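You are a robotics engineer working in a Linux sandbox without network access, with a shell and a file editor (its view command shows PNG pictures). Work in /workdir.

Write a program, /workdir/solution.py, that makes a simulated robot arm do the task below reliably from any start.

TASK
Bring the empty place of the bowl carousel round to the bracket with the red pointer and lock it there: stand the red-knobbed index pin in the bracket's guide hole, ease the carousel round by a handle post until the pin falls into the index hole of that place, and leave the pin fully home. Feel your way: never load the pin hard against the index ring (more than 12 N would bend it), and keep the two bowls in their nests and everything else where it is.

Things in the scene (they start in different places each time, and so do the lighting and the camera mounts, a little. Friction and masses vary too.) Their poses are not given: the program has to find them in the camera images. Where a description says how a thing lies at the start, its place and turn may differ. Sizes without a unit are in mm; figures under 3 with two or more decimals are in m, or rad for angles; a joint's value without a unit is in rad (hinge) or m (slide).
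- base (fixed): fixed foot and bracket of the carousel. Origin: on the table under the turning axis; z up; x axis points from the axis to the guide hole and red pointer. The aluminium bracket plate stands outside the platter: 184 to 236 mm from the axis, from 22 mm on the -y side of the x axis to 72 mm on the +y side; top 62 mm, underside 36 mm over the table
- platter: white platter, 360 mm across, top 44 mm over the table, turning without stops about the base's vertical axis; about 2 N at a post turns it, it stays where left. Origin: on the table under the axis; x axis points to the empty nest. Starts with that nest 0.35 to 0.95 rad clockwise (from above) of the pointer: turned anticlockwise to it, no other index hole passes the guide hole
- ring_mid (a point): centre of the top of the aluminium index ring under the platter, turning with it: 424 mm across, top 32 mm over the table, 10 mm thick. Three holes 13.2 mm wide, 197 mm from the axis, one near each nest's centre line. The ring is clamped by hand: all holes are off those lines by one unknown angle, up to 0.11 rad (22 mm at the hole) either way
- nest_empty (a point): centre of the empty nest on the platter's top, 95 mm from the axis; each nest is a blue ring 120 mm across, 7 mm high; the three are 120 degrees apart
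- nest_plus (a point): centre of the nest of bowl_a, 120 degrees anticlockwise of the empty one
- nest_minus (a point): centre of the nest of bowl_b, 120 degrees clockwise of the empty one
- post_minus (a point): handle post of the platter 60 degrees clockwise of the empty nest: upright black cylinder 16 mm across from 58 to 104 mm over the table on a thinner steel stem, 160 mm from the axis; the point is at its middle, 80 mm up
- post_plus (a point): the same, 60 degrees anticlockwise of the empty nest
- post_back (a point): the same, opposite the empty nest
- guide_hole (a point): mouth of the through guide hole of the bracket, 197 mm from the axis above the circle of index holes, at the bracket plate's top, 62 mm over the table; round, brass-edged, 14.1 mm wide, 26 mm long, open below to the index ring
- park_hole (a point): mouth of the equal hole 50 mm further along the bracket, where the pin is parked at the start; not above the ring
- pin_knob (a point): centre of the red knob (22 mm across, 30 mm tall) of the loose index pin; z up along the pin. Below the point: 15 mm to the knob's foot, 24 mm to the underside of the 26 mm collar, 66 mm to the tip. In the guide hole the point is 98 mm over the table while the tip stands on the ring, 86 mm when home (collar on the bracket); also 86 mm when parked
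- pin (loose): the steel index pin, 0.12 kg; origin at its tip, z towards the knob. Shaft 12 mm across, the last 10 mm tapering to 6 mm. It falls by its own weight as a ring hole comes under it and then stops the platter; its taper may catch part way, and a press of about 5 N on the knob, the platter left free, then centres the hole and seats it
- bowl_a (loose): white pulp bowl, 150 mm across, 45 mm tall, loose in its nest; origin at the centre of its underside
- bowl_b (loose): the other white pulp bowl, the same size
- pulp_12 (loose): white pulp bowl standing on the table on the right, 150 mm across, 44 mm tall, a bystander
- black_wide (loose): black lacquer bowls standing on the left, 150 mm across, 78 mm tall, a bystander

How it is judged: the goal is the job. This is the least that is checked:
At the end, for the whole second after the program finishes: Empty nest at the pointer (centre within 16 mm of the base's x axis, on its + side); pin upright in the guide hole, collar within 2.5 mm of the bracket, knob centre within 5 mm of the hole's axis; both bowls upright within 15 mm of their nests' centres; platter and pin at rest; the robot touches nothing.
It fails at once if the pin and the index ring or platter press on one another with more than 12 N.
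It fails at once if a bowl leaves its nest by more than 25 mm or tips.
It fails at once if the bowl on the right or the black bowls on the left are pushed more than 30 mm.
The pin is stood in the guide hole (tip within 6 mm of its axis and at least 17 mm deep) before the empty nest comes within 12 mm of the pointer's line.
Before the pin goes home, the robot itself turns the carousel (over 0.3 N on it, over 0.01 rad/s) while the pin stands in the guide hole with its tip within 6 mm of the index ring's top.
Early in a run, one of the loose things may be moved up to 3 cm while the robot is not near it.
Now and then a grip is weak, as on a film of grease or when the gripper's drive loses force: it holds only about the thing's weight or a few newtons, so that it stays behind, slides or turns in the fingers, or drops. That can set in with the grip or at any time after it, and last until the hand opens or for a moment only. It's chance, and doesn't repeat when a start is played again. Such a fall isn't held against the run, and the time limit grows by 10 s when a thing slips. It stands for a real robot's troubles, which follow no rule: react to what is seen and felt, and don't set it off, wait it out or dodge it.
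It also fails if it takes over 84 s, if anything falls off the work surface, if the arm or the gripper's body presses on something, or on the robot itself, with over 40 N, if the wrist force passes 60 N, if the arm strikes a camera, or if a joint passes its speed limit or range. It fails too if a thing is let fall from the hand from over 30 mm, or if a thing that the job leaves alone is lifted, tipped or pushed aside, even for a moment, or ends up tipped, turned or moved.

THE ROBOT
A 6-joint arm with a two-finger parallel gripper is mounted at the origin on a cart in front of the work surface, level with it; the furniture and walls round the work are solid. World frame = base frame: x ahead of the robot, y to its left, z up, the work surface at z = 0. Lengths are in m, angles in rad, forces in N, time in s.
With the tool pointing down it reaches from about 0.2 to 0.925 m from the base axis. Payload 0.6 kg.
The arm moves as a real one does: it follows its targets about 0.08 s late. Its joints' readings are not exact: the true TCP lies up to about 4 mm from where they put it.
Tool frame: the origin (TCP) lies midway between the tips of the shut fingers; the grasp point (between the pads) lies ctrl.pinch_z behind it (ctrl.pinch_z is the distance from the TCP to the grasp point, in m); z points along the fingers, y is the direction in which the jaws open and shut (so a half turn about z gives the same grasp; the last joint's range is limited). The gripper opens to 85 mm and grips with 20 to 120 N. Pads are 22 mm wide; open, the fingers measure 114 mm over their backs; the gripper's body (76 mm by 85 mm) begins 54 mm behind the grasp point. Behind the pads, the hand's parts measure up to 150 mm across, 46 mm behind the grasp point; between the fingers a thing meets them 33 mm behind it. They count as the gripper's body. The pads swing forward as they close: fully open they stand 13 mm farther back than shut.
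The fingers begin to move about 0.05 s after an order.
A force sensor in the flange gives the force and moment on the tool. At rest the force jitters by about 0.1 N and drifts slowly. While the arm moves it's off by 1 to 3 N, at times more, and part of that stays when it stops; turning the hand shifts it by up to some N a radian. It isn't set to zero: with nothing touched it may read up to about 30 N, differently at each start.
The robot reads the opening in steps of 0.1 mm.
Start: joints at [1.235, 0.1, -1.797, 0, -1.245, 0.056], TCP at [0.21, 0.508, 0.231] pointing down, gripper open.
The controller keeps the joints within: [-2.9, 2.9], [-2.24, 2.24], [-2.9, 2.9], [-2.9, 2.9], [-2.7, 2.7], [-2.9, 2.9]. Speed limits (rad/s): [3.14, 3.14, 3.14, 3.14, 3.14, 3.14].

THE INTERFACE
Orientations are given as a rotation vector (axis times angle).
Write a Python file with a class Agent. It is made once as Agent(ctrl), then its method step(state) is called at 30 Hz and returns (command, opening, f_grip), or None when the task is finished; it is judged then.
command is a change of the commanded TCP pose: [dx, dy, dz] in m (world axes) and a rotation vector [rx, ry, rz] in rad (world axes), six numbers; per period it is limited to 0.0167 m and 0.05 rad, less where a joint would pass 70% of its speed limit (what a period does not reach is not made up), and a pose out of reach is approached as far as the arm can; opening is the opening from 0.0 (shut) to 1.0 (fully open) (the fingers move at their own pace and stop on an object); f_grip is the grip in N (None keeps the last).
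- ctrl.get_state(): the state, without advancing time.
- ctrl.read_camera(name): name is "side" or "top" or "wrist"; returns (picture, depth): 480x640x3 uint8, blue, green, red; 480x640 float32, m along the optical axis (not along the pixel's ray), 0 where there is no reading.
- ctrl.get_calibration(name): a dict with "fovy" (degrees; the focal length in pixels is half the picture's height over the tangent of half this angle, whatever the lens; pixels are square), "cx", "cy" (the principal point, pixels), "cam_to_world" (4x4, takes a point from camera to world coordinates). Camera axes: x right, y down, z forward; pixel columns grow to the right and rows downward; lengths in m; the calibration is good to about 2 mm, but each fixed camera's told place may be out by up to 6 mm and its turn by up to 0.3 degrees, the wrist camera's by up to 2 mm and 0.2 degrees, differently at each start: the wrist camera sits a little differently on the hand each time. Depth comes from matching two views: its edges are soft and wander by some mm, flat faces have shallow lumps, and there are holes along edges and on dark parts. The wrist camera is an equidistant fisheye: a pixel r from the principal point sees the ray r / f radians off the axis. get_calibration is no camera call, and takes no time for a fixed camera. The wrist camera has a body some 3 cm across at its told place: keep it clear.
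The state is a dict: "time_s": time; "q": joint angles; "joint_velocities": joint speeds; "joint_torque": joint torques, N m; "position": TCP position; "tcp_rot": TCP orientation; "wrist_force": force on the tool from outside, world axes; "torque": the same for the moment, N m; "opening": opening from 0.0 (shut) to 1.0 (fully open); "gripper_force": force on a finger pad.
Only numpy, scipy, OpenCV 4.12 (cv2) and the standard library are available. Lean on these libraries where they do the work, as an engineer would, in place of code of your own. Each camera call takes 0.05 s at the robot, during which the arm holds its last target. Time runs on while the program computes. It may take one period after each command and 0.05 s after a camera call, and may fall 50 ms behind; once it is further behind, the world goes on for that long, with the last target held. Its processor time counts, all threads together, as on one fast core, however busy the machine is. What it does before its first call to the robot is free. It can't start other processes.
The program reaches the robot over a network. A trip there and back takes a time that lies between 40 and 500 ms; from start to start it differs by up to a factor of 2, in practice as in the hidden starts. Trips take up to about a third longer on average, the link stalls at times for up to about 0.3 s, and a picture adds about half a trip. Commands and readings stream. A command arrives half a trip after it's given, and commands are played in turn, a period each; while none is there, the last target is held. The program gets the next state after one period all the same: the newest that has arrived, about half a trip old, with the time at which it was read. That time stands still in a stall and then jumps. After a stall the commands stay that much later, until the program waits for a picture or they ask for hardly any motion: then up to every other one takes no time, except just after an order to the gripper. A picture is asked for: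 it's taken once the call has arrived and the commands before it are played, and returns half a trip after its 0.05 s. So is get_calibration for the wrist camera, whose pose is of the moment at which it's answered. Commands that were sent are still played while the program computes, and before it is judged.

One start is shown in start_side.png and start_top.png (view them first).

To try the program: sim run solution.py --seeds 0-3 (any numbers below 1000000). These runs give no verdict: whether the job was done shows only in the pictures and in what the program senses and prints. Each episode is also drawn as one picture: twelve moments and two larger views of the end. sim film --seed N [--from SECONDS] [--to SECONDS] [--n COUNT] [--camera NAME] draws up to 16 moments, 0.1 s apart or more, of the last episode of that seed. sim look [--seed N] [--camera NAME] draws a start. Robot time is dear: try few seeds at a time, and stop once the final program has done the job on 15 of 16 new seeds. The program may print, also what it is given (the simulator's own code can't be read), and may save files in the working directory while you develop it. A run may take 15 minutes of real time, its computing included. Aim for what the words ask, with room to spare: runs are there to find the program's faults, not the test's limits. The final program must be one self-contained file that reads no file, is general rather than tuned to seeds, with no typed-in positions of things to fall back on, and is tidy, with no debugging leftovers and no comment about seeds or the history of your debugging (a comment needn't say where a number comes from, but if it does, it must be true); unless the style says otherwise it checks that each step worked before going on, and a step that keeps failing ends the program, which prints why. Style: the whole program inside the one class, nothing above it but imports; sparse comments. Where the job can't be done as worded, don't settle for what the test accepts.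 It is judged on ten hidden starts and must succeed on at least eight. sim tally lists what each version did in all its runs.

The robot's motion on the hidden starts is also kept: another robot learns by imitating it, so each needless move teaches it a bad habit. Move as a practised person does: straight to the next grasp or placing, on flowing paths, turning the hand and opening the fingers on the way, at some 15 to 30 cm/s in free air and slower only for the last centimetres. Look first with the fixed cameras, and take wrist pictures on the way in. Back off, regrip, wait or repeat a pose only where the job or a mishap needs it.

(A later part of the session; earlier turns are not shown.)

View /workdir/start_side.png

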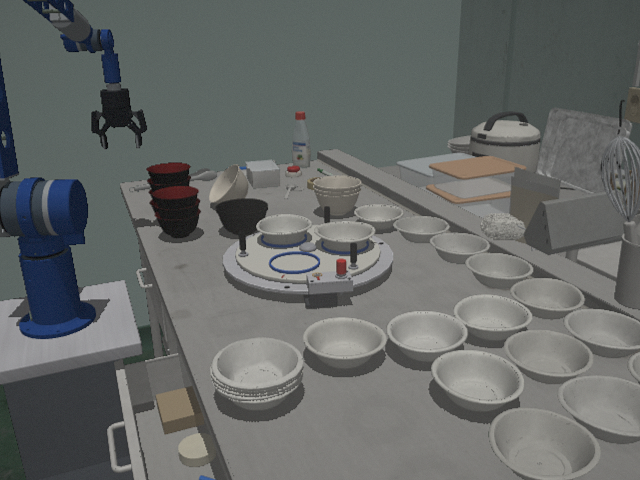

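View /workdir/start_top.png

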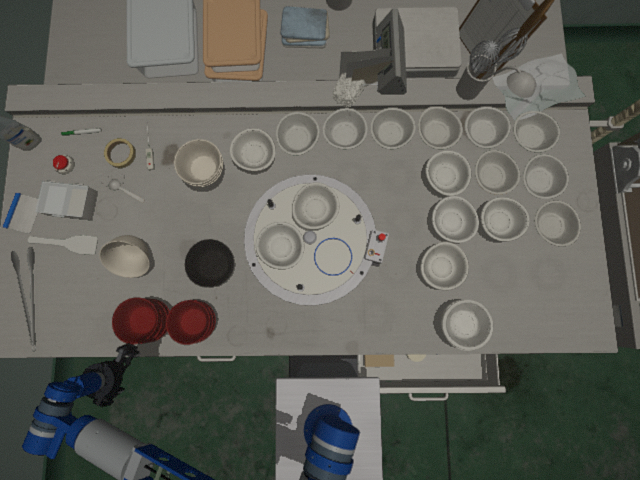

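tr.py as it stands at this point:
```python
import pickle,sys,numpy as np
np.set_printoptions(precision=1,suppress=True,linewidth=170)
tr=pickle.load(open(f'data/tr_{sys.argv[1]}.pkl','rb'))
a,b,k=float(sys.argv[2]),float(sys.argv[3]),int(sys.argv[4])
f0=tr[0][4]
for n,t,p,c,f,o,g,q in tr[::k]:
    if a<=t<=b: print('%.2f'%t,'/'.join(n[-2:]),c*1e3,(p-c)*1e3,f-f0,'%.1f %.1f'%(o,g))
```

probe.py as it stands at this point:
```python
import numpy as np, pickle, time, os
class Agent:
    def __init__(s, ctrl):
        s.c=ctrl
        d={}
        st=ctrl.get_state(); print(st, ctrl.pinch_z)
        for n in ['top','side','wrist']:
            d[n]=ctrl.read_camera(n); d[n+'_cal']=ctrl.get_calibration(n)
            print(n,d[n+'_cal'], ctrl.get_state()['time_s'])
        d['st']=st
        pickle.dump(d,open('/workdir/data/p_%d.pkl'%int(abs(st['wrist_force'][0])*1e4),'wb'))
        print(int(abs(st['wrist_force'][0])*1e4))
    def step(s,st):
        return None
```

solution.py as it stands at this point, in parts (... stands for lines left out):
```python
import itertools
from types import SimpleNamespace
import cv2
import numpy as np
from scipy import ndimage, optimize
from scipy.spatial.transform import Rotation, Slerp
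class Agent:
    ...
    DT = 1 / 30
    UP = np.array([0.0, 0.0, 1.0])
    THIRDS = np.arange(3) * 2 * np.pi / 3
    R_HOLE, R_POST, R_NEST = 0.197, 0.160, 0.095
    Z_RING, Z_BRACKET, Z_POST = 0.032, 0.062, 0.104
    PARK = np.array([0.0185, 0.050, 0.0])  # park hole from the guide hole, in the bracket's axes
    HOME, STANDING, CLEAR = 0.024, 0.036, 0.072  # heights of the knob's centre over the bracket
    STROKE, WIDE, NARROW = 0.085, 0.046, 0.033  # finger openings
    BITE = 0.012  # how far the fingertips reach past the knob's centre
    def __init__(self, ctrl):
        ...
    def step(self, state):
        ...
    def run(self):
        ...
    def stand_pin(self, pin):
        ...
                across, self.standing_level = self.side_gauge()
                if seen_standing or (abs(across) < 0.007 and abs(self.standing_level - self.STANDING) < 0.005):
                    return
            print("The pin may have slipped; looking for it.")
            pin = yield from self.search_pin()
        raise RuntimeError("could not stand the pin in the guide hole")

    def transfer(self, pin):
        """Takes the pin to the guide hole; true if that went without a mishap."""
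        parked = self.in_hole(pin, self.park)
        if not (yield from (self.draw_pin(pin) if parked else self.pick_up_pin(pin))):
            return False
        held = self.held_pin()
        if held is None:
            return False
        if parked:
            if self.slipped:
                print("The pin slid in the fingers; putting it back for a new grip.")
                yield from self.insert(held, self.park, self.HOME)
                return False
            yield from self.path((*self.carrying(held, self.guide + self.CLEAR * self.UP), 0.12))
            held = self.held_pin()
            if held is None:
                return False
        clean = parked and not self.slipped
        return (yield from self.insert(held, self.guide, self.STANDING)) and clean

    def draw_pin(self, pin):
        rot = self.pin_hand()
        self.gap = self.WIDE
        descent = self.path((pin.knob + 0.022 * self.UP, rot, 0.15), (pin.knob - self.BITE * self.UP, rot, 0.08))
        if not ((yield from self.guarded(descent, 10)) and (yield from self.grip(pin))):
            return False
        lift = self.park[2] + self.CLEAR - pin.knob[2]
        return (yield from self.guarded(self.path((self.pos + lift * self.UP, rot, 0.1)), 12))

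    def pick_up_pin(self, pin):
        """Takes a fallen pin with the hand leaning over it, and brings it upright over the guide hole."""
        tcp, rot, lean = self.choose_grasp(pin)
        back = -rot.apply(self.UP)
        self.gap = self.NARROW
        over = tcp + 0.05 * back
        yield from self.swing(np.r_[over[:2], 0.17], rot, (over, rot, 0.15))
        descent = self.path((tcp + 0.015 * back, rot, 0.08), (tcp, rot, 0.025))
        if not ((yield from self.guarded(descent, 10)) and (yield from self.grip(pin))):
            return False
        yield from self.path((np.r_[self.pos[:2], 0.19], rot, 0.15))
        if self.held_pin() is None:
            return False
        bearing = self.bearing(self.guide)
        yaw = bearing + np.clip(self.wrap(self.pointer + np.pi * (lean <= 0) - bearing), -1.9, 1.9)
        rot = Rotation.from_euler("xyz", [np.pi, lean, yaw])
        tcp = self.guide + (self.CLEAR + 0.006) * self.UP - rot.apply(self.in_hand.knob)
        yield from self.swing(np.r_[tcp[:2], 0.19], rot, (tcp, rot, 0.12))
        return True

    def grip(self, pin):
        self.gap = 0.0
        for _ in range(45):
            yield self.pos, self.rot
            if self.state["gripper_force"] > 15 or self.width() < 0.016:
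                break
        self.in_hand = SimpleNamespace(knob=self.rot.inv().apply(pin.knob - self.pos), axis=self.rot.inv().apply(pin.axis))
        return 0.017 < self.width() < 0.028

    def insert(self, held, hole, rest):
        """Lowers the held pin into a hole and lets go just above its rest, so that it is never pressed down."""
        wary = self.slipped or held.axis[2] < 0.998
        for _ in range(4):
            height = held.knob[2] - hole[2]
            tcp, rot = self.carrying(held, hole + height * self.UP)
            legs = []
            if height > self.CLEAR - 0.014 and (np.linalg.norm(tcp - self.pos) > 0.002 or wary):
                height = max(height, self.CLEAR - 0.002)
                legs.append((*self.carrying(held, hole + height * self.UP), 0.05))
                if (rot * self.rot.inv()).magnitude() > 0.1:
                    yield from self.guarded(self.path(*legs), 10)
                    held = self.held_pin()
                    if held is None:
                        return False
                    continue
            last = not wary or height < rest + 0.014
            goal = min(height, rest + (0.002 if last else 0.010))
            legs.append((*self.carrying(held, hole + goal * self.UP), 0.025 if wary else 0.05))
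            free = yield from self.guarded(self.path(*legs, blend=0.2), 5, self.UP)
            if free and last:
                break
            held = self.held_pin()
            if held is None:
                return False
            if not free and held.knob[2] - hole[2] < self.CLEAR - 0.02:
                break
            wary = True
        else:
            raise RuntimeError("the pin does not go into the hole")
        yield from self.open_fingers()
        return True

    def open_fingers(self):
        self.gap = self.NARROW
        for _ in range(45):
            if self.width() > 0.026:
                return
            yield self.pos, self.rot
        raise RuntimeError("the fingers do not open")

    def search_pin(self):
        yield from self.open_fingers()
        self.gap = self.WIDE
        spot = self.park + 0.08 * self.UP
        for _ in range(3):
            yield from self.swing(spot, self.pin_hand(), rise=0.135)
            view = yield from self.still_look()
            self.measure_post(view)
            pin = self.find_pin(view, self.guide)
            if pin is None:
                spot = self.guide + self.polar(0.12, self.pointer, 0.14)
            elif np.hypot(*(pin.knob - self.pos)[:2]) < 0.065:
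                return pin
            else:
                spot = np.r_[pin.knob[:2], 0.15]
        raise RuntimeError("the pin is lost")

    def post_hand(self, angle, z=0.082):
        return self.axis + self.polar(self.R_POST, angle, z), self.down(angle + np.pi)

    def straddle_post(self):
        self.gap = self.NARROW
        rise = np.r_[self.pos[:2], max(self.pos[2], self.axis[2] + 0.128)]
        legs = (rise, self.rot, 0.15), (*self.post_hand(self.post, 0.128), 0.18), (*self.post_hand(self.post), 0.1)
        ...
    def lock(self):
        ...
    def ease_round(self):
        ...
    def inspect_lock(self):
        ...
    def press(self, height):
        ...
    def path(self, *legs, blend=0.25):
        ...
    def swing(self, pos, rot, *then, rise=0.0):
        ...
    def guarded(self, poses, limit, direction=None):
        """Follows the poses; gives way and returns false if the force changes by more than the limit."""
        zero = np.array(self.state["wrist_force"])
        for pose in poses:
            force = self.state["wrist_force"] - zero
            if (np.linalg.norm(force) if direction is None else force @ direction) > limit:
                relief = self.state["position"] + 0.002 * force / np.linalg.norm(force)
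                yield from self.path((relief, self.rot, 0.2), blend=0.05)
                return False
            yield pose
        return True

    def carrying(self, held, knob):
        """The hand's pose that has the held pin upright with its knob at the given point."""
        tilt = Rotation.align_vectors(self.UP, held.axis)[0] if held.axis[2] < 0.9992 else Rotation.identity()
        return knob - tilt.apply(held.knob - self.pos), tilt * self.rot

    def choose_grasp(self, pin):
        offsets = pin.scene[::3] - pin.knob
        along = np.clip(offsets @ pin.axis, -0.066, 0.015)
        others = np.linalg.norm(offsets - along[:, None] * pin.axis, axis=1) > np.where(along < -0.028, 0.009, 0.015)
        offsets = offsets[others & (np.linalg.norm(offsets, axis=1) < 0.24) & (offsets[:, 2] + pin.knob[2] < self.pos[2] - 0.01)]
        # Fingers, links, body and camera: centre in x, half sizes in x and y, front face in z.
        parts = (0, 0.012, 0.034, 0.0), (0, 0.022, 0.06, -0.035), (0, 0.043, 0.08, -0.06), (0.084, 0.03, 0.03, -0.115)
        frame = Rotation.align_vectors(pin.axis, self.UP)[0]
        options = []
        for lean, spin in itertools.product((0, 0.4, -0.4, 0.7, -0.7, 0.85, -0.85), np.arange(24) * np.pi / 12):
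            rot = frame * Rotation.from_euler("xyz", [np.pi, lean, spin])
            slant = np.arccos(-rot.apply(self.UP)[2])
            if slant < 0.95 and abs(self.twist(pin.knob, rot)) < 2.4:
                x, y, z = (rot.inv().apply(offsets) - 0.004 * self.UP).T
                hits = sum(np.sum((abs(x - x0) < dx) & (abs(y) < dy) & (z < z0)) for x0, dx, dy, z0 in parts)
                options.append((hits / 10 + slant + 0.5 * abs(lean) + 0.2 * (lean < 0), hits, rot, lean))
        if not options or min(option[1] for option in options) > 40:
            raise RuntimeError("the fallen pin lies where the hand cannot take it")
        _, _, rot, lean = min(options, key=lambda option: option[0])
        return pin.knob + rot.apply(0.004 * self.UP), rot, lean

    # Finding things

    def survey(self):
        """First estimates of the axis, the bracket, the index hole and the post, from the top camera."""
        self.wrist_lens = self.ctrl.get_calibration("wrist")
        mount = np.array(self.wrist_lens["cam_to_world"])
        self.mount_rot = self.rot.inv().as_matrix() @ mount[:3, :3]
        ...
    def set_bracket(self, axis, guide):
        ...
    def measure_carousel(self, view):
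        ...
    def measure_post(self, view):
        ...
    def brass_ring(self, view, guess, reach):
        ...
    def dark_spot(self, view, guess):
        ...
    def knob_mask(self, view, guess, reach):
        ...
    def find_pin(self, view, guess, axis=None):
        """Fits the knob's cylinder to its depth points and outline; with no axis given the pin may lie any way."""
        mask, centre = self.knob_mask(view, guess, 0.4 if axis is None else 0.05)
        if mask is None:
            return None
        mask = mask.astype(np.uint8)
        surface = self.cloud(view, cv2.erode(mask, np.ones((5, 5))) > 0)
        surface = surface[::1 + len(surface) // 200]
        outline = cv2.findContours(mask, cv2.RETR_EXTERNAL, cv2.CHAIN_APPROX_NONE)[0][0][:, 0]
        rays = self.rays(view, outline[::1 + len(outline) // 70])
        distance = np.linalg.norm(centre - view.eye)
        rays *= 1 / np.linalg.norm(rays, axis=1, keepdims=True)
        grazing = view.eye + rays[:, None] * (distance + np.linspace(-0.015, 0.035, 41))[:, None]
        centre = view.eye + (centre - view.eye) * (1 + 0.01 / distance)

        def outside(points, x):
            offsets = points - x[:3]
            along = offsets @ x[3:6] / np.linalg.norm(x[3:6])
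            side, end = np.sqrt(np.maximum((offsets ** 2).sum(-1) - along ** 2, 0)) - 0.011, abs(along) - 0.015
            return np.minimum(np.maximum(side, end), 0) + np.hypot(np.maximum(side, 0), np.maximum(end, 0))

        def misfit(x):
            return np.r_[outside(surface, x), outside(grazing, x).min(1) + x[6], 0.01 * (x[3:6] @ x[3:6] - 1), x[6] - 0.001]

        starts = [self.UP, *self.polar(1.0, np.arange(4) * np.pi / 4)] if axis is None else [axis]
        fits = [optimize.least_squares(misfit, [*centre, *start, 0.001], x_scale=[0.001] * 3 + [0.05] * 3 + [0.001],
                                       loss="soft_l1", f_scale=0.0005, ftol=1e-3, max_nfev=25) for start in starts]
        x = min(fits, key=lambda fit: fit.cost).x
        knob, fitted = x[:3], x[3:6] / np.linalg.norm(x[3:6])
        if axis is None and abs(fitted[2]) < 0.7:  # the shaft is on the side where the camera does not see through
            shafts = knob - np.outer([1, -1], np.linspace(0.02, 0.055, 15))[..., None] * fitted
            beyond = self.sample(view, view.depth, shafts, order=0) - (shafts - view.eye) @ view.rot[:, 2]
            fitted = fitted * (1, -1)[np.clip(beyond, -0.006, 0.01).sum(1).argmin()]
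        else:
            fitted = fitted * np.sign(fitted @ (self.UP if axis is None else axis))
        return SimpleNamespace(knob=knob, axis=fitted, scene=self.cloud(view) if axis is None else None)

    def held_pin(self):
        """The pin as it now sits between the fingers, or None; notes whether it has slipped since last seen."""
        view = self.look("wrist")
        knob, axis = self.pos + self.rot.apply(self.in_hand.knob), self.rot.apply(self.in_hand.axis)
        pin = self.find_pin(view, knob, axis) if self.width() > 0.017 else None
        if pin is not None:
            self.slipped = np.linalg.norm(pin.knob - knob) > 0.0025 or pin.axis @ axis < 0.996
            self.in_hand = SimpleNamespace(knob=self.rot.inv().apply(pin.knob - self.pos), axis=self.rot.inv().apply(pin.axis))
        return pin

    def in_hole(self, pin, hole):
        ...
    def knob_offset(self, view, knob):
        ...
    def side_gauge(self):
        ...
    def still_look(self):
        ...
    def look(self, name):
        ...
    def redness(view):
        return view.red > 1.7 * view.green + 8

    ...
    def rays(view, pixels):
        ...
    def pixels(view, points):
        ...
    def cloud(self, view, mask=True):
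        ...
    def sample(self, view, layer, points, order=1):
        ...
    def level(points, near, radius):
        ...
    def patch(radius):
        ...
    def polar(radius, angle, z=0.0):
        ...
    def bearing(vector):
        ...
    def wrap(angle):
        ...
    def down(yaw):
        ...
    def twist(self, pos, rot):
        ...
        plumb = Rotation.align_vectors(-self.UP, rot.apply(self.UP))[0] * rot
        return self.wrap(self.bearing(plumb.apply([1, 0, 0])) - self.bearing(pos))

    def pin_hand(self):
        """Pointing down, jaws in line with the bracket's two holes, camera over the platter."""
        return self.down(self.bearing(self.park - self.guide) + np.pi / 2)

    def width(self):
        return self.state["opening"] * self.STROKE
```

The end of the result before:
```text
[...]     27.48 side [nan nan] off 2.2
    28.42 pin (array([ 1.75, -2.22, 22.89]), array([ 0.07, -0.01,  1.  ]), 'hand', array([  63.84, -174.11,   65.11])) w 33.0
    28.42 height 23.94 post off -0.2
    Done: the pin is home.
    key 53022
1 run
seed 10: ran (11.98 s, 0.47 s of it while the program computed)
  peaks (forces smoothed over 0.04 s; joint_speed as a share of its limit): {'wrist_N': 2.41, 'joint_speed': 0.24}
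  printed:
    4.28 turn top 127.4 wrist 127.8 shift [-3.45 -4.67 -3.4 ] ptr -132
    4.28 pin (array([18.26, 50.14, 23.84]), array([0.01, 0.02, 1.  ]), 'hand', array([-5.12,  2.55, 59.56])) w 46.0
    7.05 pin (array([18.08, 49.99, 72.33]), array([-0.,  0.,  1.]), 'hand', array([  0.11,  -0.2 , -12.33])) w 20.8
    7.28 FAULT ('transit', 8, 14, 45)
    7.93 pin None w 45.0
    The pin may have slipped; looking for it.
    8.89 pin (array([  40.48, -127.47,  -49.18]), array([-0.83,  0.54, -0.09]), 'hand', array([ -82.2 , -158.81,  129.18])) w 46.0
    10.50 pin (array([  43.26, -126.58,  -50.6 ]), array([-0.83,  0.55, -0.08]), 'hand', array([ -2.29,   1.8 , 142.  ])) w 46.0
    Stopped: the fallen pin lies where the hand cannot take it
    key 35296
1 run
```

```bash
cd /workdir; python3 tr.py 28829 5.3 10.7 3; ls -t pics | head -12; python3 -c "
import cv2,numpy as np
cv2.imwrite('pics/a.png',cv2.resize(np.vstack([cv2.imread('pics/w_53022.png'),cv2.imread('pics/w_35296.png')]),None,fx=1.3,fy=1.3))"; sim look --seed 9 --camera side
```

View /workdir/pics/a.png

```text
5.30 draw_pin/grip [ 466.6 -150.8   71.2] [-0.1  0.7  0.3] [-0.1 -2.5  0.3] 46.0 0.0
5.40 draw_pin/grip [ 466.6 -150.8   71.2] [-0.   0.6  0.3] [-0.1 -2.3  0.3] 32.7 0.0
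5.50 guarded/guarded [ 466.6 -150.8   71.3] [0.2 0.6 0.3] [ 0.2 -2.1  1.8] 20.8 31.2
5.59 guarded/guarded [ 466.6 -150.8   74.3] [ 0.2  0.6 -2.7] [-0.4 -2.1  0.2] 20.8 31.3
5.70 guarded/guarded [ 466.6 -150.8   82.8] [  0.1   0.6 -11. ] [ 0.3 -2.5 -0.5] 22.3 0.0
5.80 guarded/guarded [ 466.6 -150.8   92.8] [ -0.8   0.8 -17.7] [-0.4 -2.3 -1. ] 22.3 0.1
5.90 guarded/guarded [ 466.6 -150.8  102.8] [ -0.5   0.8 -18.5] [-0.2 -2.2 -0.2] 22.3 0.0
6.00 guarded/guarded [ 466.6 -150.8  112.5] [  0.2   0.6 -17.3] [ 0.3 -2.2 -0.6] 22.3 0.1
6.10 guarded/guarded [ 466.6 -150.8  118.4] [  0.5   0.5 -12.8] [-0.4 -3.   0.3] 22.3 0.0
6.19 guarded/guarded [ 466.6 -150.8  119.3] [ 0.5  0.5 -5. ] [-0.  -1.9 -0.2] 22.3 0.0
6.47 search_pin/open_fingers [ 466.6 -150.8  119.3] [0.6 0.5 1.4] [ 0.  -2.2  0.5] 0.0 0.0
6.58 search_pin/open_fingers [ 466.6 -150.8  119.3] [0.6 0.5 1.3] [ 0.2 -1.9  0.1] 4.8 0.0
6.67 search_pin/open_fingers [ 466.6 -150.8  119.3] [0.6 0.5 1.1] [ 0.4 -2.2  0.5] 19.4 0.0
6.78 stand_pin/search_pin [ 466.6 -150.8  119.7] [0.5 0.5 0.6] [-0.1 -2.2  0.3] 32.6 0.0
6.88 stand_pin/search_pin [ 466.6 -150.8  124.6] [ 0.4  0.5 -4.4] [ 0.6 -2.2  0.4] 33.0 0.0
6.97 stand_pin/search_pin [ 466.6 -150.7  134. ] [ -0.2   0.7 -13.7] [-0.  -2.4  0.8] 45.3 0.0
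7.08 stand_pin/search_pin [ 466.6 -150.7  138.9] [ -1.3   1.  -13.3] [-0.3 -2.4 -0.4] 46.0 0.0
7.17 search_pin/still_look [ 466.6 -150.7  139.3] [-0.3  0.7 -4.6] [ 0.1 -1.8  0.8] 46.0 0.0
7.58 guarded/guarded [ 466.5 -150.7  137.1] [0.7 0.5 3.5] [ 0.2 -1.9 -0.1] 46.0 0.0
7.67 guarded/guarded [ 466.2 -150.6  126.7] [ 0.8  0.4 13.7] [ 1.  -1.8  0.2] 46.0 0.0
7.78 guarded/guarded [ 465.9 -150.4  112.2] [ 1.3  0.2 25. ] [ 0.8 -2.1  1.2] 46.0 0.0
7.88 guarded/guarded [ 465.7 -150.3  100.7] [ 1.5  0.1 25.3] [ 0.7 -2.   2. ] 46.0 0.0
7.97 guarded/guarded [ 465.7 -150.3   92.4] [ 0.   0.5 18.2] [-0.2 -2.3  1.6] 46.0 0.0
8.07 guarded/guarded [ 465.7 -150.3   84.4] [-0.8  0.7 14.4] [-0.2 -1.6  0.4] 46.0 0.0
8.18 guarded/guarded [ 465.7 -150.3   76.6] [-0.3  0.5 14.5] [-0.5 -2.2 -0.5] 46.0 0.0
8.28 guarded/guarded [ 465.7 -150.3   71.4] [ 0.3  0.4 12.3] [ 0.3 -2.6 -0.1] 46.0 0.0
8.38 guarded/guarded [ 465.7 -150.3   70.5] [0.2 0.4 5.8] [ 0.4 -2.4 -1.1] 46.0 0.0
8.47 draw_pin/grip [ 465.7 -150.3   70.5] [-0.2  0.5  1. ] [ 0.1 -2.1 -0.2] 46.0 0.0
8.57 draw_pin/grip [ 465.7 -150.3   70.5] [-0.1  0.5  0.3] [ 0.3 -2.9  0.6] 42.5 0.0
8.68 draw_pin/grip [ 465.7 -150.3   70.5] [-0.1  0.6  0.3] [ 0.4 -2.4  0.5] 27.8 0.0
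8.78 guarded/guarded [ 465.7 -150.3   71. ] [ 0.1  0.6 -0. ] [ 0.2 -2.6  1.2] 20.8 31.4
8.88 guarded/guarded [ 465.7 -150.3   76. ] [ 0.1  0.6 -5. ] [ 0.3 -2.7  1.3] 20.8 31.4
8.97 guarded/guarded [ 465.7 -150.3   85.5] [ -0.2   0.7 -14. ] [ 1.3 -2.7 -1.7] 21.1 24.3
9.07 guarded/guarded [ 465.7 -150.3   95.5] [ -0.5   0.7 -18.4] [ 0.9 -2.6 -1.1] 21.7 4.9
9.18 guarded/guarded [ 465.7 -150.3  105.5] [ -0.2   0.7 -18.1] [ 0.9 -2.5 -1.3] 21.6 3.0
9.27 guarded/guarded [ 465.7 -150.3  114.7] [  0.2   0.6 -17.5] [ 0.4 -2.3 -2.2] 21.1 4.2
9.38 guarded/guarded [ 465.7 -150.3  118.9] [  0.4   0.6 -10.8] [-0.6 -1.9  0. ] 5.4 0.0
9.47 search_pin/open_fingers [ 465.7 -150.3  119.3] [ 0.6  0.6 -3. ] [-0.2 -2.6 -0.4] 0.0 0.0
9.73 search_pin/open_fingers [ 465.7 -150.3  119.3] [0.6 0.6 1.3] [ 0.1 -1.7 -0.2] 0.0 0.0
9.83 search_pin/open_fingers [ 465.7 -150.3  119.3] [0.6 0.6 1.2] [-0.1 -1.9 -0.3] 9.5 0.0
9.93 search_pin/open_fingers [ 465.7 -150.3  119.3] [0.6 0.6 1.1] [-0.  -2.2  0. ] 23.2 0.0
10.03 stand_pin/search_pin [ 465.7 -150.3  120.6] [ 0.5  0.6 -0.3] [-0.  -2.3 -0.1] 33.0 0.0
10.13 stand_pin/search_pin [ 465.8 -150.4  127.6] [ 0.3  0.7 -7.4] [ 0.2 -1.7 -0.1] 36.5 0.0
10.23 stand_pin/search_pin [ 466.3 -150.6  136.4] [ -1.3   1.2 -15.5] [ 0.3 -1.4 -1.4] 45.9 0.0
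10.32 stand_pin/search_pin [ 466.5 -150.7  139.2] [ -1.9   1.4 -12.1] [-0.4 -2.1 -1.2] 46.0 0.0
10.43 search_pin/still_look [ 466.6 -150.7  139.3] [ 0.1  0.9 -1.8] [ 0.5 -2.2  0.7] 46.0 0.0
film_20_10.png
w_35296.png
film_19_9.png
w_53022.png
film_18_8.png
w_2580.png
film_17_7.png
w_28829.png
film_16_6.png
film_16_5.png
film_16_4.png
film_16_3.png
picture: /workdir/pics/look_1.png
```

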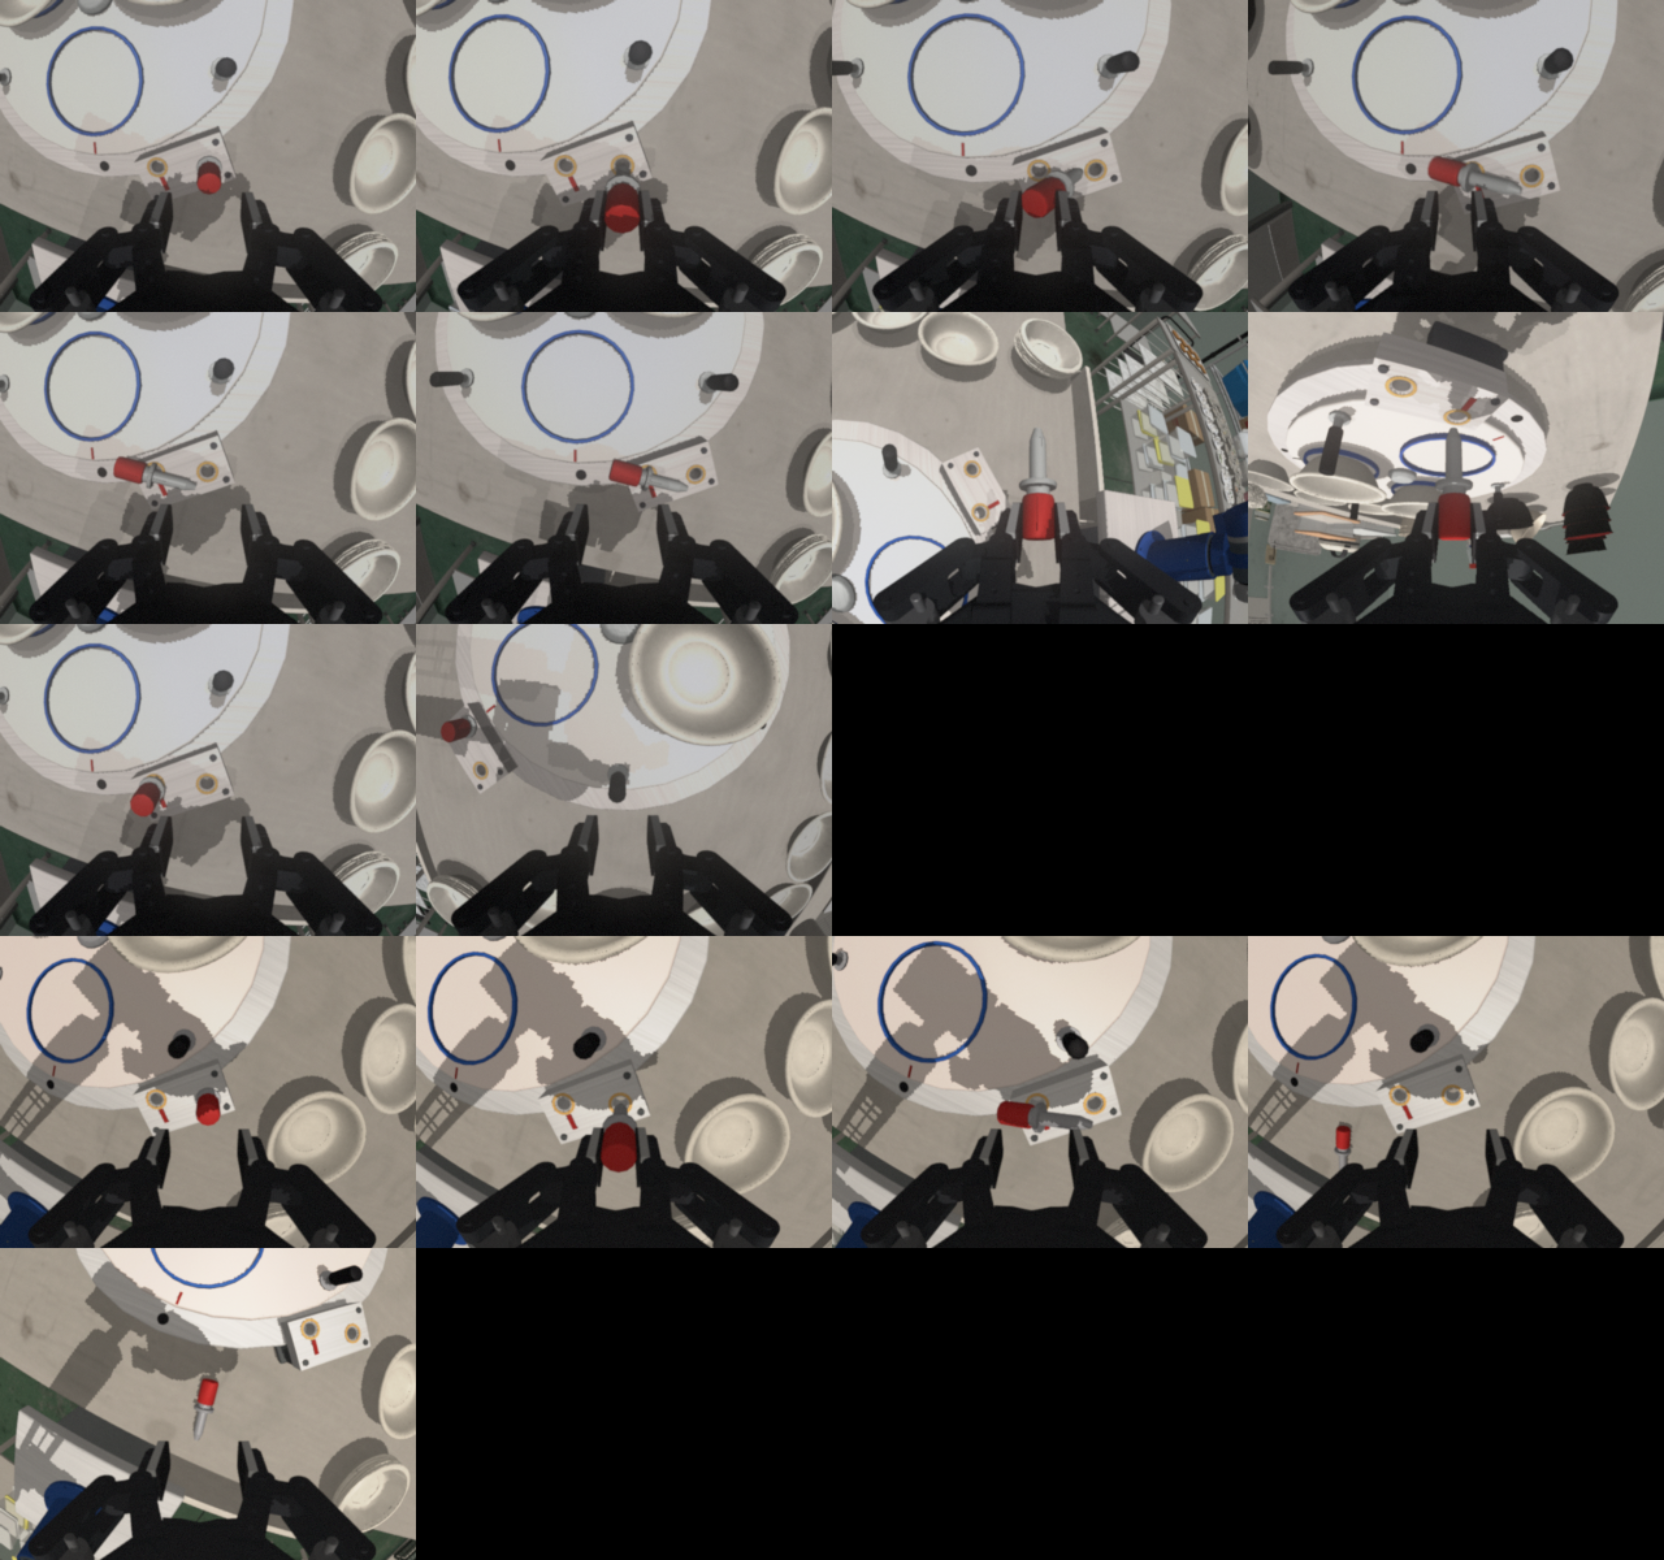

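```bash
cd /workdir; sim run probe.py --seeds 9 | tail -2; python3 tr.py 2580 8.6 10.1 2 | cut -c1-140; cat > t5.py <<'E'
import pickle,cv2,numpy as np,glob
np.set_printoptions(precision=2,suppress=True,linewidth=170)
for f in sorted(glob.glob('data/p_*.pkl')):
    d=pickle.load(open(f,'rb'))
    for n,(y0,y1,x0,x1) in [('side',(220,340,220,420)),('top',(200,320,280,430))]:
        im=cv2.GaussianBlur(d[n][0].astype(np.float32),(0,0),.7)[y0:y1,x0:x1]
        b,g,r=cv2.split(im); c=(r-g)/(r+g+10)
        y,x=np.unravel_index(cv2.blur(c,(5,5)).argmax(),c.shape)
        print(f,n,im[y,x],c[y,x].round(2),'bg99',np.percentile(c,98).round(2))
ims=[]
for f in sorted(glob.glob('pics/w_*.png')):
    im=cv2.imread(f)[:240,:640].astype(np.float32); b,g,r=cv2.split(im); c=(r-g-np.maximum(g-b,0))/(r+g+10)
    ims.append(np.hstack([im[100:200,100:220],im[100:200,420:540],cv2.applyColorMap(np.clip(c*400,0,255).astype(np.uint8),cv2.COLORMAP_JET)[100:200,100:220],cv2.applyColorMap(np.clip(c*400,0,255).astype(np.uint8),cv2.COLORMAP_JET)[100:200,420:540]]))
cv2.imwrite('pics/a.png',cv2.resize(np.vstack(ims),None,fx=2,fy=2))
E
python3 t5.py
```

View /workdir/pics/a.png

```text
    53022
1 run
8.65 draw_pin/grip [ 507.4 -207.7   70.7] [-0.   0.4  3.3] [-1.5  2.5  0. ] 46.0 0.0
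8.72 draw_pin/grip [ 507.4 -207.7   70.7] [-0.3  0.5  0.8] [-1.4  2.4 -0.1] 46.0 0.0
8.78 draw_pin/grip [ 507.4 -207.7   70.7] [-0.2  0.5  0.3] [-1.5  2.4  0.3] 46.0 0.0
8.84 draw_pin/grip [ 507.4 -207.7   70.7] [-0.1  0.4  0.3] [-1.4  2.4 -0.1] 38.9 0.0
8.91 draw_pin/grip [ 507.4 -207.7   70.7] [-0.1  0.4  0.3] [-1.5  2.3  0.1] 29.1 0.0
8.99 guarded/guarded [ 507.4 -207.7   70.7] [0.1 0.4 0.4] [-1.1  2.1  2.9] 20.8 31.5
9.06 guarded/guarded [ 507.4 -207.7   72.1] [ 0.1  0.4 -0.9] [-1.4  2.1  1.9] 20.8 31.4
9.12 guarded/guarded [ 507.4 -207.7   76.1] [ 0.1  0.4 -5. ] [-1.4  1.6  1.6] 20.8 31.4
9.19 guarded/guarded [ 507.4 -207.7   82.3] [  0.    0.5 -11. ] [-1.2  2.4 -2. ] 20.8 31.2
9.25 guarded/guarded [ 507.4 -207.7   89. ] [ -0.2   0.6 -16.3] [-1.1  1.8 -1.9] 21.4 11.4
9.32 guarded/guarded [ 507.4 -207.7   95.7] [ -0.3   0.6 -17.8] [-0.2  1.2 -1. ] 21.6 6.3
9.38 guarded/guarded [ 507.4 -207.7  102.3] [ -0.3   0.6 -18.5] [-0.4  1.8  0. ] 21.6 4.9
9.45 guarded/guarded [ 507.4 -207.7  109. ] [ -0.1   0.7 -17.9] [-2.3  1.9 -1.4] 21.6 3.0
9.52 guarded/guarded [ 507.4 -207.7  114.8] [  0.1   0.6 -16.7] [-2.5  2.9 -1.2] 20.6 5.3
9.55 guarded/guarded [ 507.4 -207.7  118.3] [  0.2   0.7 -16.8] [-2.6  3.  -0.7] 15.7 0.0
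9.65 guarded/guarded [ 507.4 -207.7  119.4] [ 0.3  0.7 -7.9] [-2.1  1.7  0. ] 0.8 0.0
9.72 search_pin/open_fingers [ 507.4 -207.7  119.4] [ 0.5  0.6 -1.9] [-2.   1.8  0.7] 0.0 0.0
9.94 search_pin/open_fingers [ 507.4 -207.7  119.4] [0.6 0.6 1.4] [-1.1  2.  -0.1] 0.0 0.0
10.02 search_pin/open_fingers [ 507.4 -207.7  119.4] [0.6 0.6 1.4] [-1.5  2.1  0. ] 2.4 0.0
10.08 search_pin/open_fingers [ 507.4 -207.7  119.4] [0.6 0.6 1.3] [-1.8  1.9 -0.1] 12.0 0.0
data/p_14660.pkl side [ 42.68  44.57 153.15] 0.52 bg99 0.02
data/p_14660.pkl top [ 24.76  35.99 180.92] 0.64 bg99 0.03
data/p_4069.pkl side [ 42.1   44.74 134.85] 0.48 bg99 0.01
data/p_4069.pkl top [ 25.07  33.41 167.51] 0.64 bg99 0.02
data/p_48651.pkl side [ 45.84  47.73 159.67] 0.51 bg99 0.02
data/p_48651.pkl top [ 41.7   49.2  180.16] 0.55 bg99 0.02
data/p_53022.pkl side [ 63.    64.97 160.45] 0.41 bg99 0.01
data/p_53022.pkl top [ 39.58  47.73 176.12] 0.55 bg99 0.02
data/p_54191.pkl side [ 41.57  43.7  144.43] 0.51 bg99 0.01
data/p_54191.pkl top [ 27.06  34.48 173.16] 0.64 bg99 0.02
[ WARN:0@0.162] global loadsave.cpp:1063 imwrite_ Unsupported depth image for selected encoder is fallbacked to CV_8U.
```

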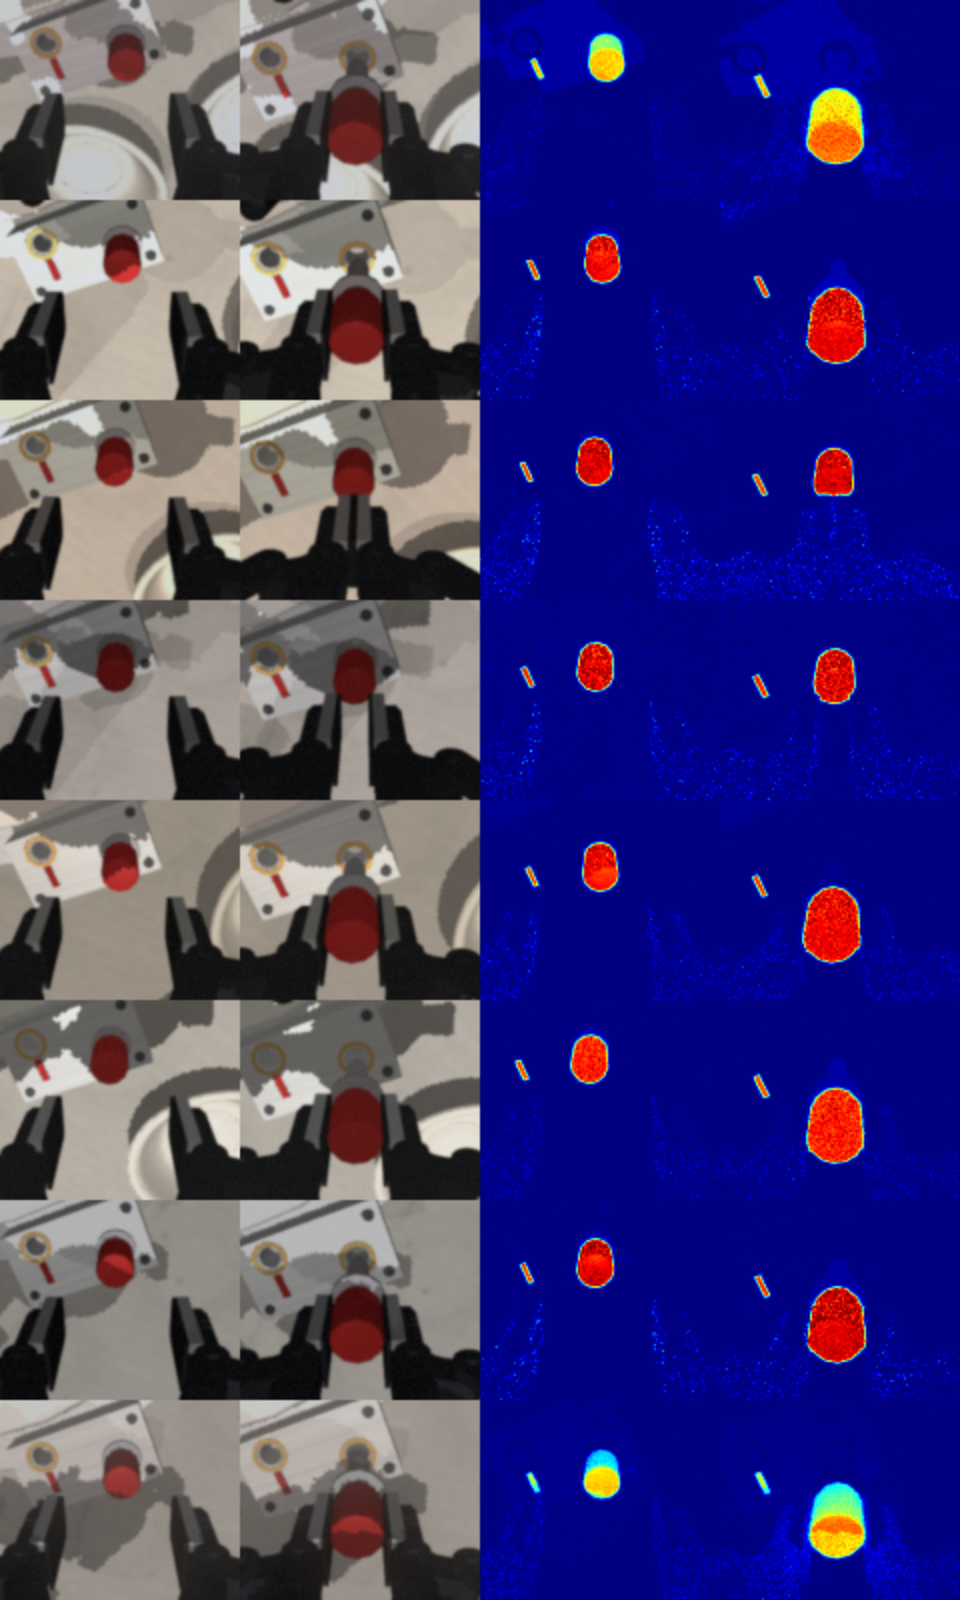

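```bash
cd /workdir; python3 tr.py 53022 26.5 28 2 | cut -c1-140;  python3 tr.py 53022 17.4 20.5 4 | cut -c1-140; python3 - <<'E'
s=open('solution.py').read()
def rep(a,b,n=1):
    global s
    assert s.count(a)==n,(a,s.count(a))
    s=s.replace(a,b)
def between(a,b,new):
    global s
    i=s.index(a); j=s.index(b,i); s=s[:i]+new+s[j:]
rep("return view.red > 1.7 * view.green + 8","""yellow = np.maximum(view.green - view.blue, 0)
        return view.red - view.green - yellow > 0.12 * (view.red + view.green) + 5""")
between("    def transfer(self","    def pick_up_pin",'''    def transfer(self, pin):
        """Takes the pin to the guide hole; true if it went there in a sound grip."""
        parked = self.in_hole(pin, self.park)
        taken = yield from (self.draw_pin(pin) if parked else self.pick_up_pin(pin))
        held = self.held_pin() if taken else None
        if held is not None and parked and not held.slipped:
            yield from self.guarded(self.path((*self.carrying(held, self.guide + self.CLEAR * self.UP), 0.12)), 10)
            held = self.held_pin()
        if held is None:
            return False
        if np.linalg.norm(held.tip - self.park) < np.linalg.norm(held.tip - self.guide):
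            print("The grip is not sound; putting the pin back.")
            yield from self.insert(held, self.park, self.HOME)
            return False
        return (yield from self.insert(held, self.guide, self.STANDING)) and parked and not held.slipped

    def draw_pin(self, pin):
        rot = self.pin_hand()
        above = np.r_[pin.knob[:2], min(self.pos[2], pin.knob[2] + 0.022)]
        descent = self.path((above, rot, 0.15), (pin.knob - self.BITE * self.UP, rot, 0.08))
        if not ((yield from self.guarded(descent, 10)) and (yield from self.grip(pin))):
            return False
        lift = self.park[2] + self.CLEAR - pin.knob[2]
        yield from self.guarded(self.path((self.pos + lift * self.UP, rot, 0.1)), 12)
        return True

''')
between("    def insert(self","    def open_fingers",'''    def insert(self, held, hole, rest):
        """Lowers the held pin into a hole and lets go just above its rest, so that it is never pressed down."""
        wary = held.slipped or held.axis[2] < 0.997
        for _ in range(5):
            height, tip = held.knob[2] - hole[2], held.tip - hole
            entered = np.hypot(*tip[:2]) < 0.005 and tip[2] < -0.003
            if not entered and (np.hypot(*(held.knob - hole)[:2]) > 0.003 or held.axis[2] < 0.997):
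                goal = height = max(height, self.CLEAR - 0.003)
                last = False
            else:
                last = not wary or height < rest + 0.014
                goal = min(height, rest + (0.002 if last else 0.010))
            legs = [(*self.carrying(held, hole + z * self.UP), 0.03 if wary else 0.05) for z in (height, goal)]
            free = yield from self.guarded(self.path(*legs, blend=0.2), 5, self.UP)
            if free and last:
                break
            held = self.held_pin()
            if held is None:
                return False
            if not free and held.knob[2] - hole[2] < rest + 0.014:
                break
            wary = True
        else:
            raise RuntimeError("the pin does not go into the hole")
        yield from self.open_fingers()
        return True

''')
between("    def search_pin","    def post_hand",'''    def search_pin(self):
        yield from self.open_fingers()
        view = yield from self.still_look()
        pin = self.find_pin(view, self.guide)
        if pin is not None and (self.in_hole(pin, self.guide) or self.in_hole(pin, self.park) and self.is_over(pin)):
            return pin
        for _ in range(3):
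            spot = self.guide + self.polar(0.08, self.pointer, 0.14) if pin is None else np.r_[pin.knob[:2], 0.15]
            yield from self.swing(spot, self.pin_hand(), rise=0.135)
            view = yield from self.still_look()
            pin = self.find_pin(view, self.guide)
            if pin is not None and self.is_over(pin):
                return pin
        raise RuntimeError("the pin is lost")

    def is_over(self, pin):
        return np.hypot(*(pin.knob - self.pos)[:2]) < 0.03

''')
rep('''        """Follows the poses; gives way and returns false if the force changes by more than the limit."""
        zero = np.array(self.state["wrist_force"])
        for pose in poses:
''','''        """Follows the poses; returns false if a grip fades, or, giving way, if the force changes by more than the limit."""
        zero, gripping = np.array(self.state["wrist_force"]), self.gap == 0 and self.firm()
        for pose in poses:
            if gripping and not self.firm():
                return False
''')
rep('self.state["gripper_force"] > 15 or','self.firm() or')
rep('''    def width(self):''','''    def firm(self):
        return self.state["gripper_force"] > 15

    def width(self):''')
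between("        tilt = Rotation.align_vectors(self.UP, held.axis)","        return knob - tilt",'''        jaw = self.rot.apply([0, 1, 0])
        angle = np.cross(held.axis, self.UP) @ jaw
        tilt = Rotation.from_rotvec(jaw * np.arcsin(angle) * (abs(angle) > 0.04))
''')
rep('''            self.slipped = np.linalg.norm(pin.knob - knob) > 0.0025 or pin.axis @ axis < 0.996
''','''            pin.slipped = np.linalg.norm(pin.knob - knob) > 0.003 or pin.axis @ axis < 0.996 or not self.firm()
''')
rep("SimpleNamespace(knob=knob, axis=fitted, scene","SimpleNamespace(knob=knob, axis=fitted, tip=knob - 0.066 * fitted, scene")
rep("or None; notes whether it has slipped since last seen.","and whether it has slipped since last seen; None if it is gone.")
rep("The pin as it now sits between the fingers, and","The pin as it sits in the fingers, and")
between("        for lean, spin in itertools","    # Finding things",'''        leans, spins, bites = (0, 0.4, -0.4, 0.75, -0.75), np.arange(24) * np.pi / 12, (0.005, 0.0)
        for lean, spin, bite in itertools.product(leans, spins, bites):
            rot = frame * Rotation.from_euler("xyz", [np.pi, lean, spin])
            slant = np.arccos(np.clip(-rot.apply(self.UP)[2], -1, 1))
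            if slant < 1.0 and abs(self.twist(pin.knob, rot)) < 2.4:
                tcp = rot.apply(bite * self.UP) - 0.003 * pin.axis
                x, y, z = rot.inv().apply(offsets - tcp).T
                hits = sum(np.sum((abs(x - x0) < dx) & (abs(y) < dy) & (z < z0)) for x0, dx, dy, z0 in parts)
                if hits < 20:
                    options.append((hits / 5 + slant + 0.5 * abs(lean) + 0.2 * (lean < 0) - 20 * bite, pin.knob + tcp, rot, lean))
        if not options:
            raise RuntimeError("the fallen pin lies where the hand cannot take it")
        return min(options, key=lambda option: option[0])[1:]

''')
rep("pin.scene[::3]","pin.scene[::2]")
rep("        yield from self.open_fingers()\n        view = yield from self.still_look()","        yield from self.open_fingers()\n        view = yield from self.still_look()")
open('solution.py','w').write(s)
E
cat > t6.py <<'E'
import pickle,glob,numpy as np
from solution import Agent
np.set_printoptions(precision=3,suppress=True,linewidth=170)
class C:
    def __init__(s,d): s.d=d
    def get_state(s): return s.d['st']
    def read_camera(s,n): return s.d[n]
    def get_calibration(s,n): return s.d[n+'_cal']
for f in sorted(glob.glob('data/p_*.pkl')):
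    a=Agent(C(pickle.load(open(f,'rb')))); a.survey()
    v=a.first_side; k=a.park+.024*a.UP
    m,c=a.knob_mask(v,k,.04); m2,c2=a.knob_mask(v,k,.4)
    print(f,a.knob_offset(v,k),None if m2 is None else (m2.sum(),c2-k))
E
python3 t6.py
```

```text
26.71 lock/ease_round [ 597.3 -125.8   80.4] [-0.   0.5  1.1] [-2.5  1.1  1. ] 33.0 0.9
26.78 lock/ease_round [ 597.6 -125.8   80.4] [-0.3  0.4  1. ] [-3.   1.2  1.4] 33.0 1.0
26.85 lock/ease_round [ 597.9 -125.7   80.4] [-0.3  0.4  1. ] [-2.5  1.7  1.4] 33.0 1.0
26.92 lock/ease_round [ 598.2 -125.7   80.4] [-0.4  0.4  0.9] [-2.6  1.   1.8] 33.0 1.1
27.12 lock/ease_round [ 598.5 -125.7   80.4] [-0.2  0.5  0.7] [-2.7  1.3  1.7] 33.0 1.0
27.18 lock/ease_round [ 598.8 -125.6   80.4] [-0.4  0.4  0.7] [-2.8  0.9  2. ] 33.0 1.1
27.27 lock/ease_round [ 599.1 -125.6   80.4] [-0.6  0.4  0.7] [-3.3  1.1  2.1] 33.0 1.1
27.33 lock/ease_round [ 599.4 -125.5   80.4] [-0.7  0.4  0.7] [-4.1  0.9  2.8] 33.0 1.5
27.53 lock/ease_round [ 599.5 -125.5   80.5] [-0.6  0.5  0.6] [-5.3  1.   4.1] 33.0 2.4
27.59 lock/ease_round [ 598.5 -125.6   81.1] [ 0.4  0.6 -0. ] [-5.8  1.1  4.2] 33.0 2.5
27.68 lock/ease_round [ 596.2 -125.9   82.9] [ 2.8  0.9 -1.8] [-6.2  1.1  4.6] 33.0 2.8
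27.74 lock/ease_round [ 594.2 -126.1   87.7] [ 4.7  1.1 -6.6] [-4.3  0.   2. ] 33.0 2.1
27.81 lock/ease_round [ 593.6 -126.2   97.5] [  5.    1.2 -15.8] [ 0.2  1.6 -1. ] 33.0 0.0
27.88 lock/ease_round [ 593.6 -126.2  109.4] [  3.1   1.4 -24.9] [-0.5  1.8 -2. ] 33.0 0.0
27.93 lock/ease_round [ 593.6 -126.2  121.4] [  0.8   1.5 -31.1] [-0.9  0.8 -1.7] 33.0 0.0
17.58 guarded/guarded [418.9 -76.8 130.8] [0.4 1.  5. ] [-6.6  1.8 -1.5] 20.6 33.3
17.73 guarded/guarded [418.9 -76.8 124.1] [0.6 0.7 9.8] [-6.3  1.9 -1.1] 20.6 33.3
17.86 guarded/guarded [418.9 -76.8 117.5] [0.4 0.6 9.7] [-6.8  1.3 -2.2] 20.6 33.3
17.99 guarded/guarded [418.9 -76.7 110.8] [0.1 0.8 9.4] [-6.6  2.6 -1.2] 20.6 33.2
18.12 guarded/guarded [418.9 -76.7 104.1] [-0.4  1.7  9.5] [-8.3  4.1 -0.1] 20.6 33.0
18.25 guarded/guarded [418.9 -76.7  97.5] [-0.6  1.8  9.5] [-7.9  5.5 -1. ] 20.6 32.9
18.39 guarded/guarded [418.9 -76.7  94.3] [-0.5  1.7  5.7] [-8.5  6.3 -1.1] 20.6 32.9
18.52 insert/open_fingers [418.9 -76.7  94.3] [-0.5  1.6  0.7] [-8.6  6.1 -1.7] 20.6 32.9
18.65 stand_pin/search_pin [418.9 -76.7  94.4] [ 0.5  0.1 -0.2] [-6.8  1.4 -1.4] 28.8 0.0
18.79 stand_pin/search_pin [418.9 -76.7  99.7] [ 0.7 -0.4 -5.1] [-6.9  2.1 -0.9] 33.5 0.0
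18.92 stand_pin/search_pin [418.9 -76.7 116.7] [  0.6  -0.  -19.9] [-6.6  2.6 -1.7] 45.9 0.0
19.04 stand_pin/search_pin [419.1 -77.5 131.9] [ -0.2   0.8 -23.6] [-6.4  1.3 -1.6] 46.0 0.0
19.19 stand_pin/search_pin [419.6 -80.1 135.7] [-0.   2.8 -6.2] [-7.9  0.8 -0.3] 46.0 0.0
19.32 stand_pin/search_pin [420.3 -83.2 136.3] [-1.2  3.8  0.1] [-6.8  1.6 -0.3] 46.0 0.0
19.44 stand_pin/search_pin [420.9 -86.3 136.9] [-0.4  4.1  1.2] [-7.   1.5 -1.4] 46.0 0.0
19.59 stand_pin/search_pin [421.6 -89.4 137.5] [-0.4  4.1  1. ] [-7.4 -0.1 -1.3] 46.0 0.0
19.73 stand_pin/search_pin [422.2 -92.5 138.1] [-0.4  4.2  1. ] [-6.9  0.6 -0.8] 46.0 0.0
19.85 stand_pin/search_pin [422.9 -95.6 138.7] [-0.5  4.5  0.9] [-6.8  0.8 -1.2] 46.0 0.0
19.98 stand_pin/search_pin [423.5 -98.7 139.3] [-0.5  4.5  1. ] [-7.4  0.2 -0.5] 46.0 0.0
20.12 stand_pin/search_pin [ 424.2 -101.8  139.9] [0.3 4.3 1.6] [-5.7 -0.4 -1.3] 46.0 0.0
20.26 stand_pin/search_pin [ 424.9 -105.1  140.3] [0.3 4.4 1.9] [-5.8 -1.5 -1.4] 46.0 0.0
20.38 stand_pin/search_pin [ 425.6 -108.8  140.4] [0.1 5.1 2.4] [-6.1  0.1 -0.3] 46.0 0.0
data/p_14660.pkl [5.479 1.785] (np.int64(138), array([ 0.011, -0.008, -0.008]))
data/p_4069.pkl [-1.655 -2.329] (np.int64(138), array([-0.003, -0.001,  0.004]))
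data/p_48651.pkl [0.342 0.353] (np.int64(163), array([ 0.001,  0.   , -0.004]))
data/p_53022.pkl [-5.114  0.629] (np.int64(127), array([-0.013, -0.004,  0.001]))
data/p_54191.pkl [-1.405  1.073] (np.int64(167), array([-0.005, -0.002, -0.003]))
```

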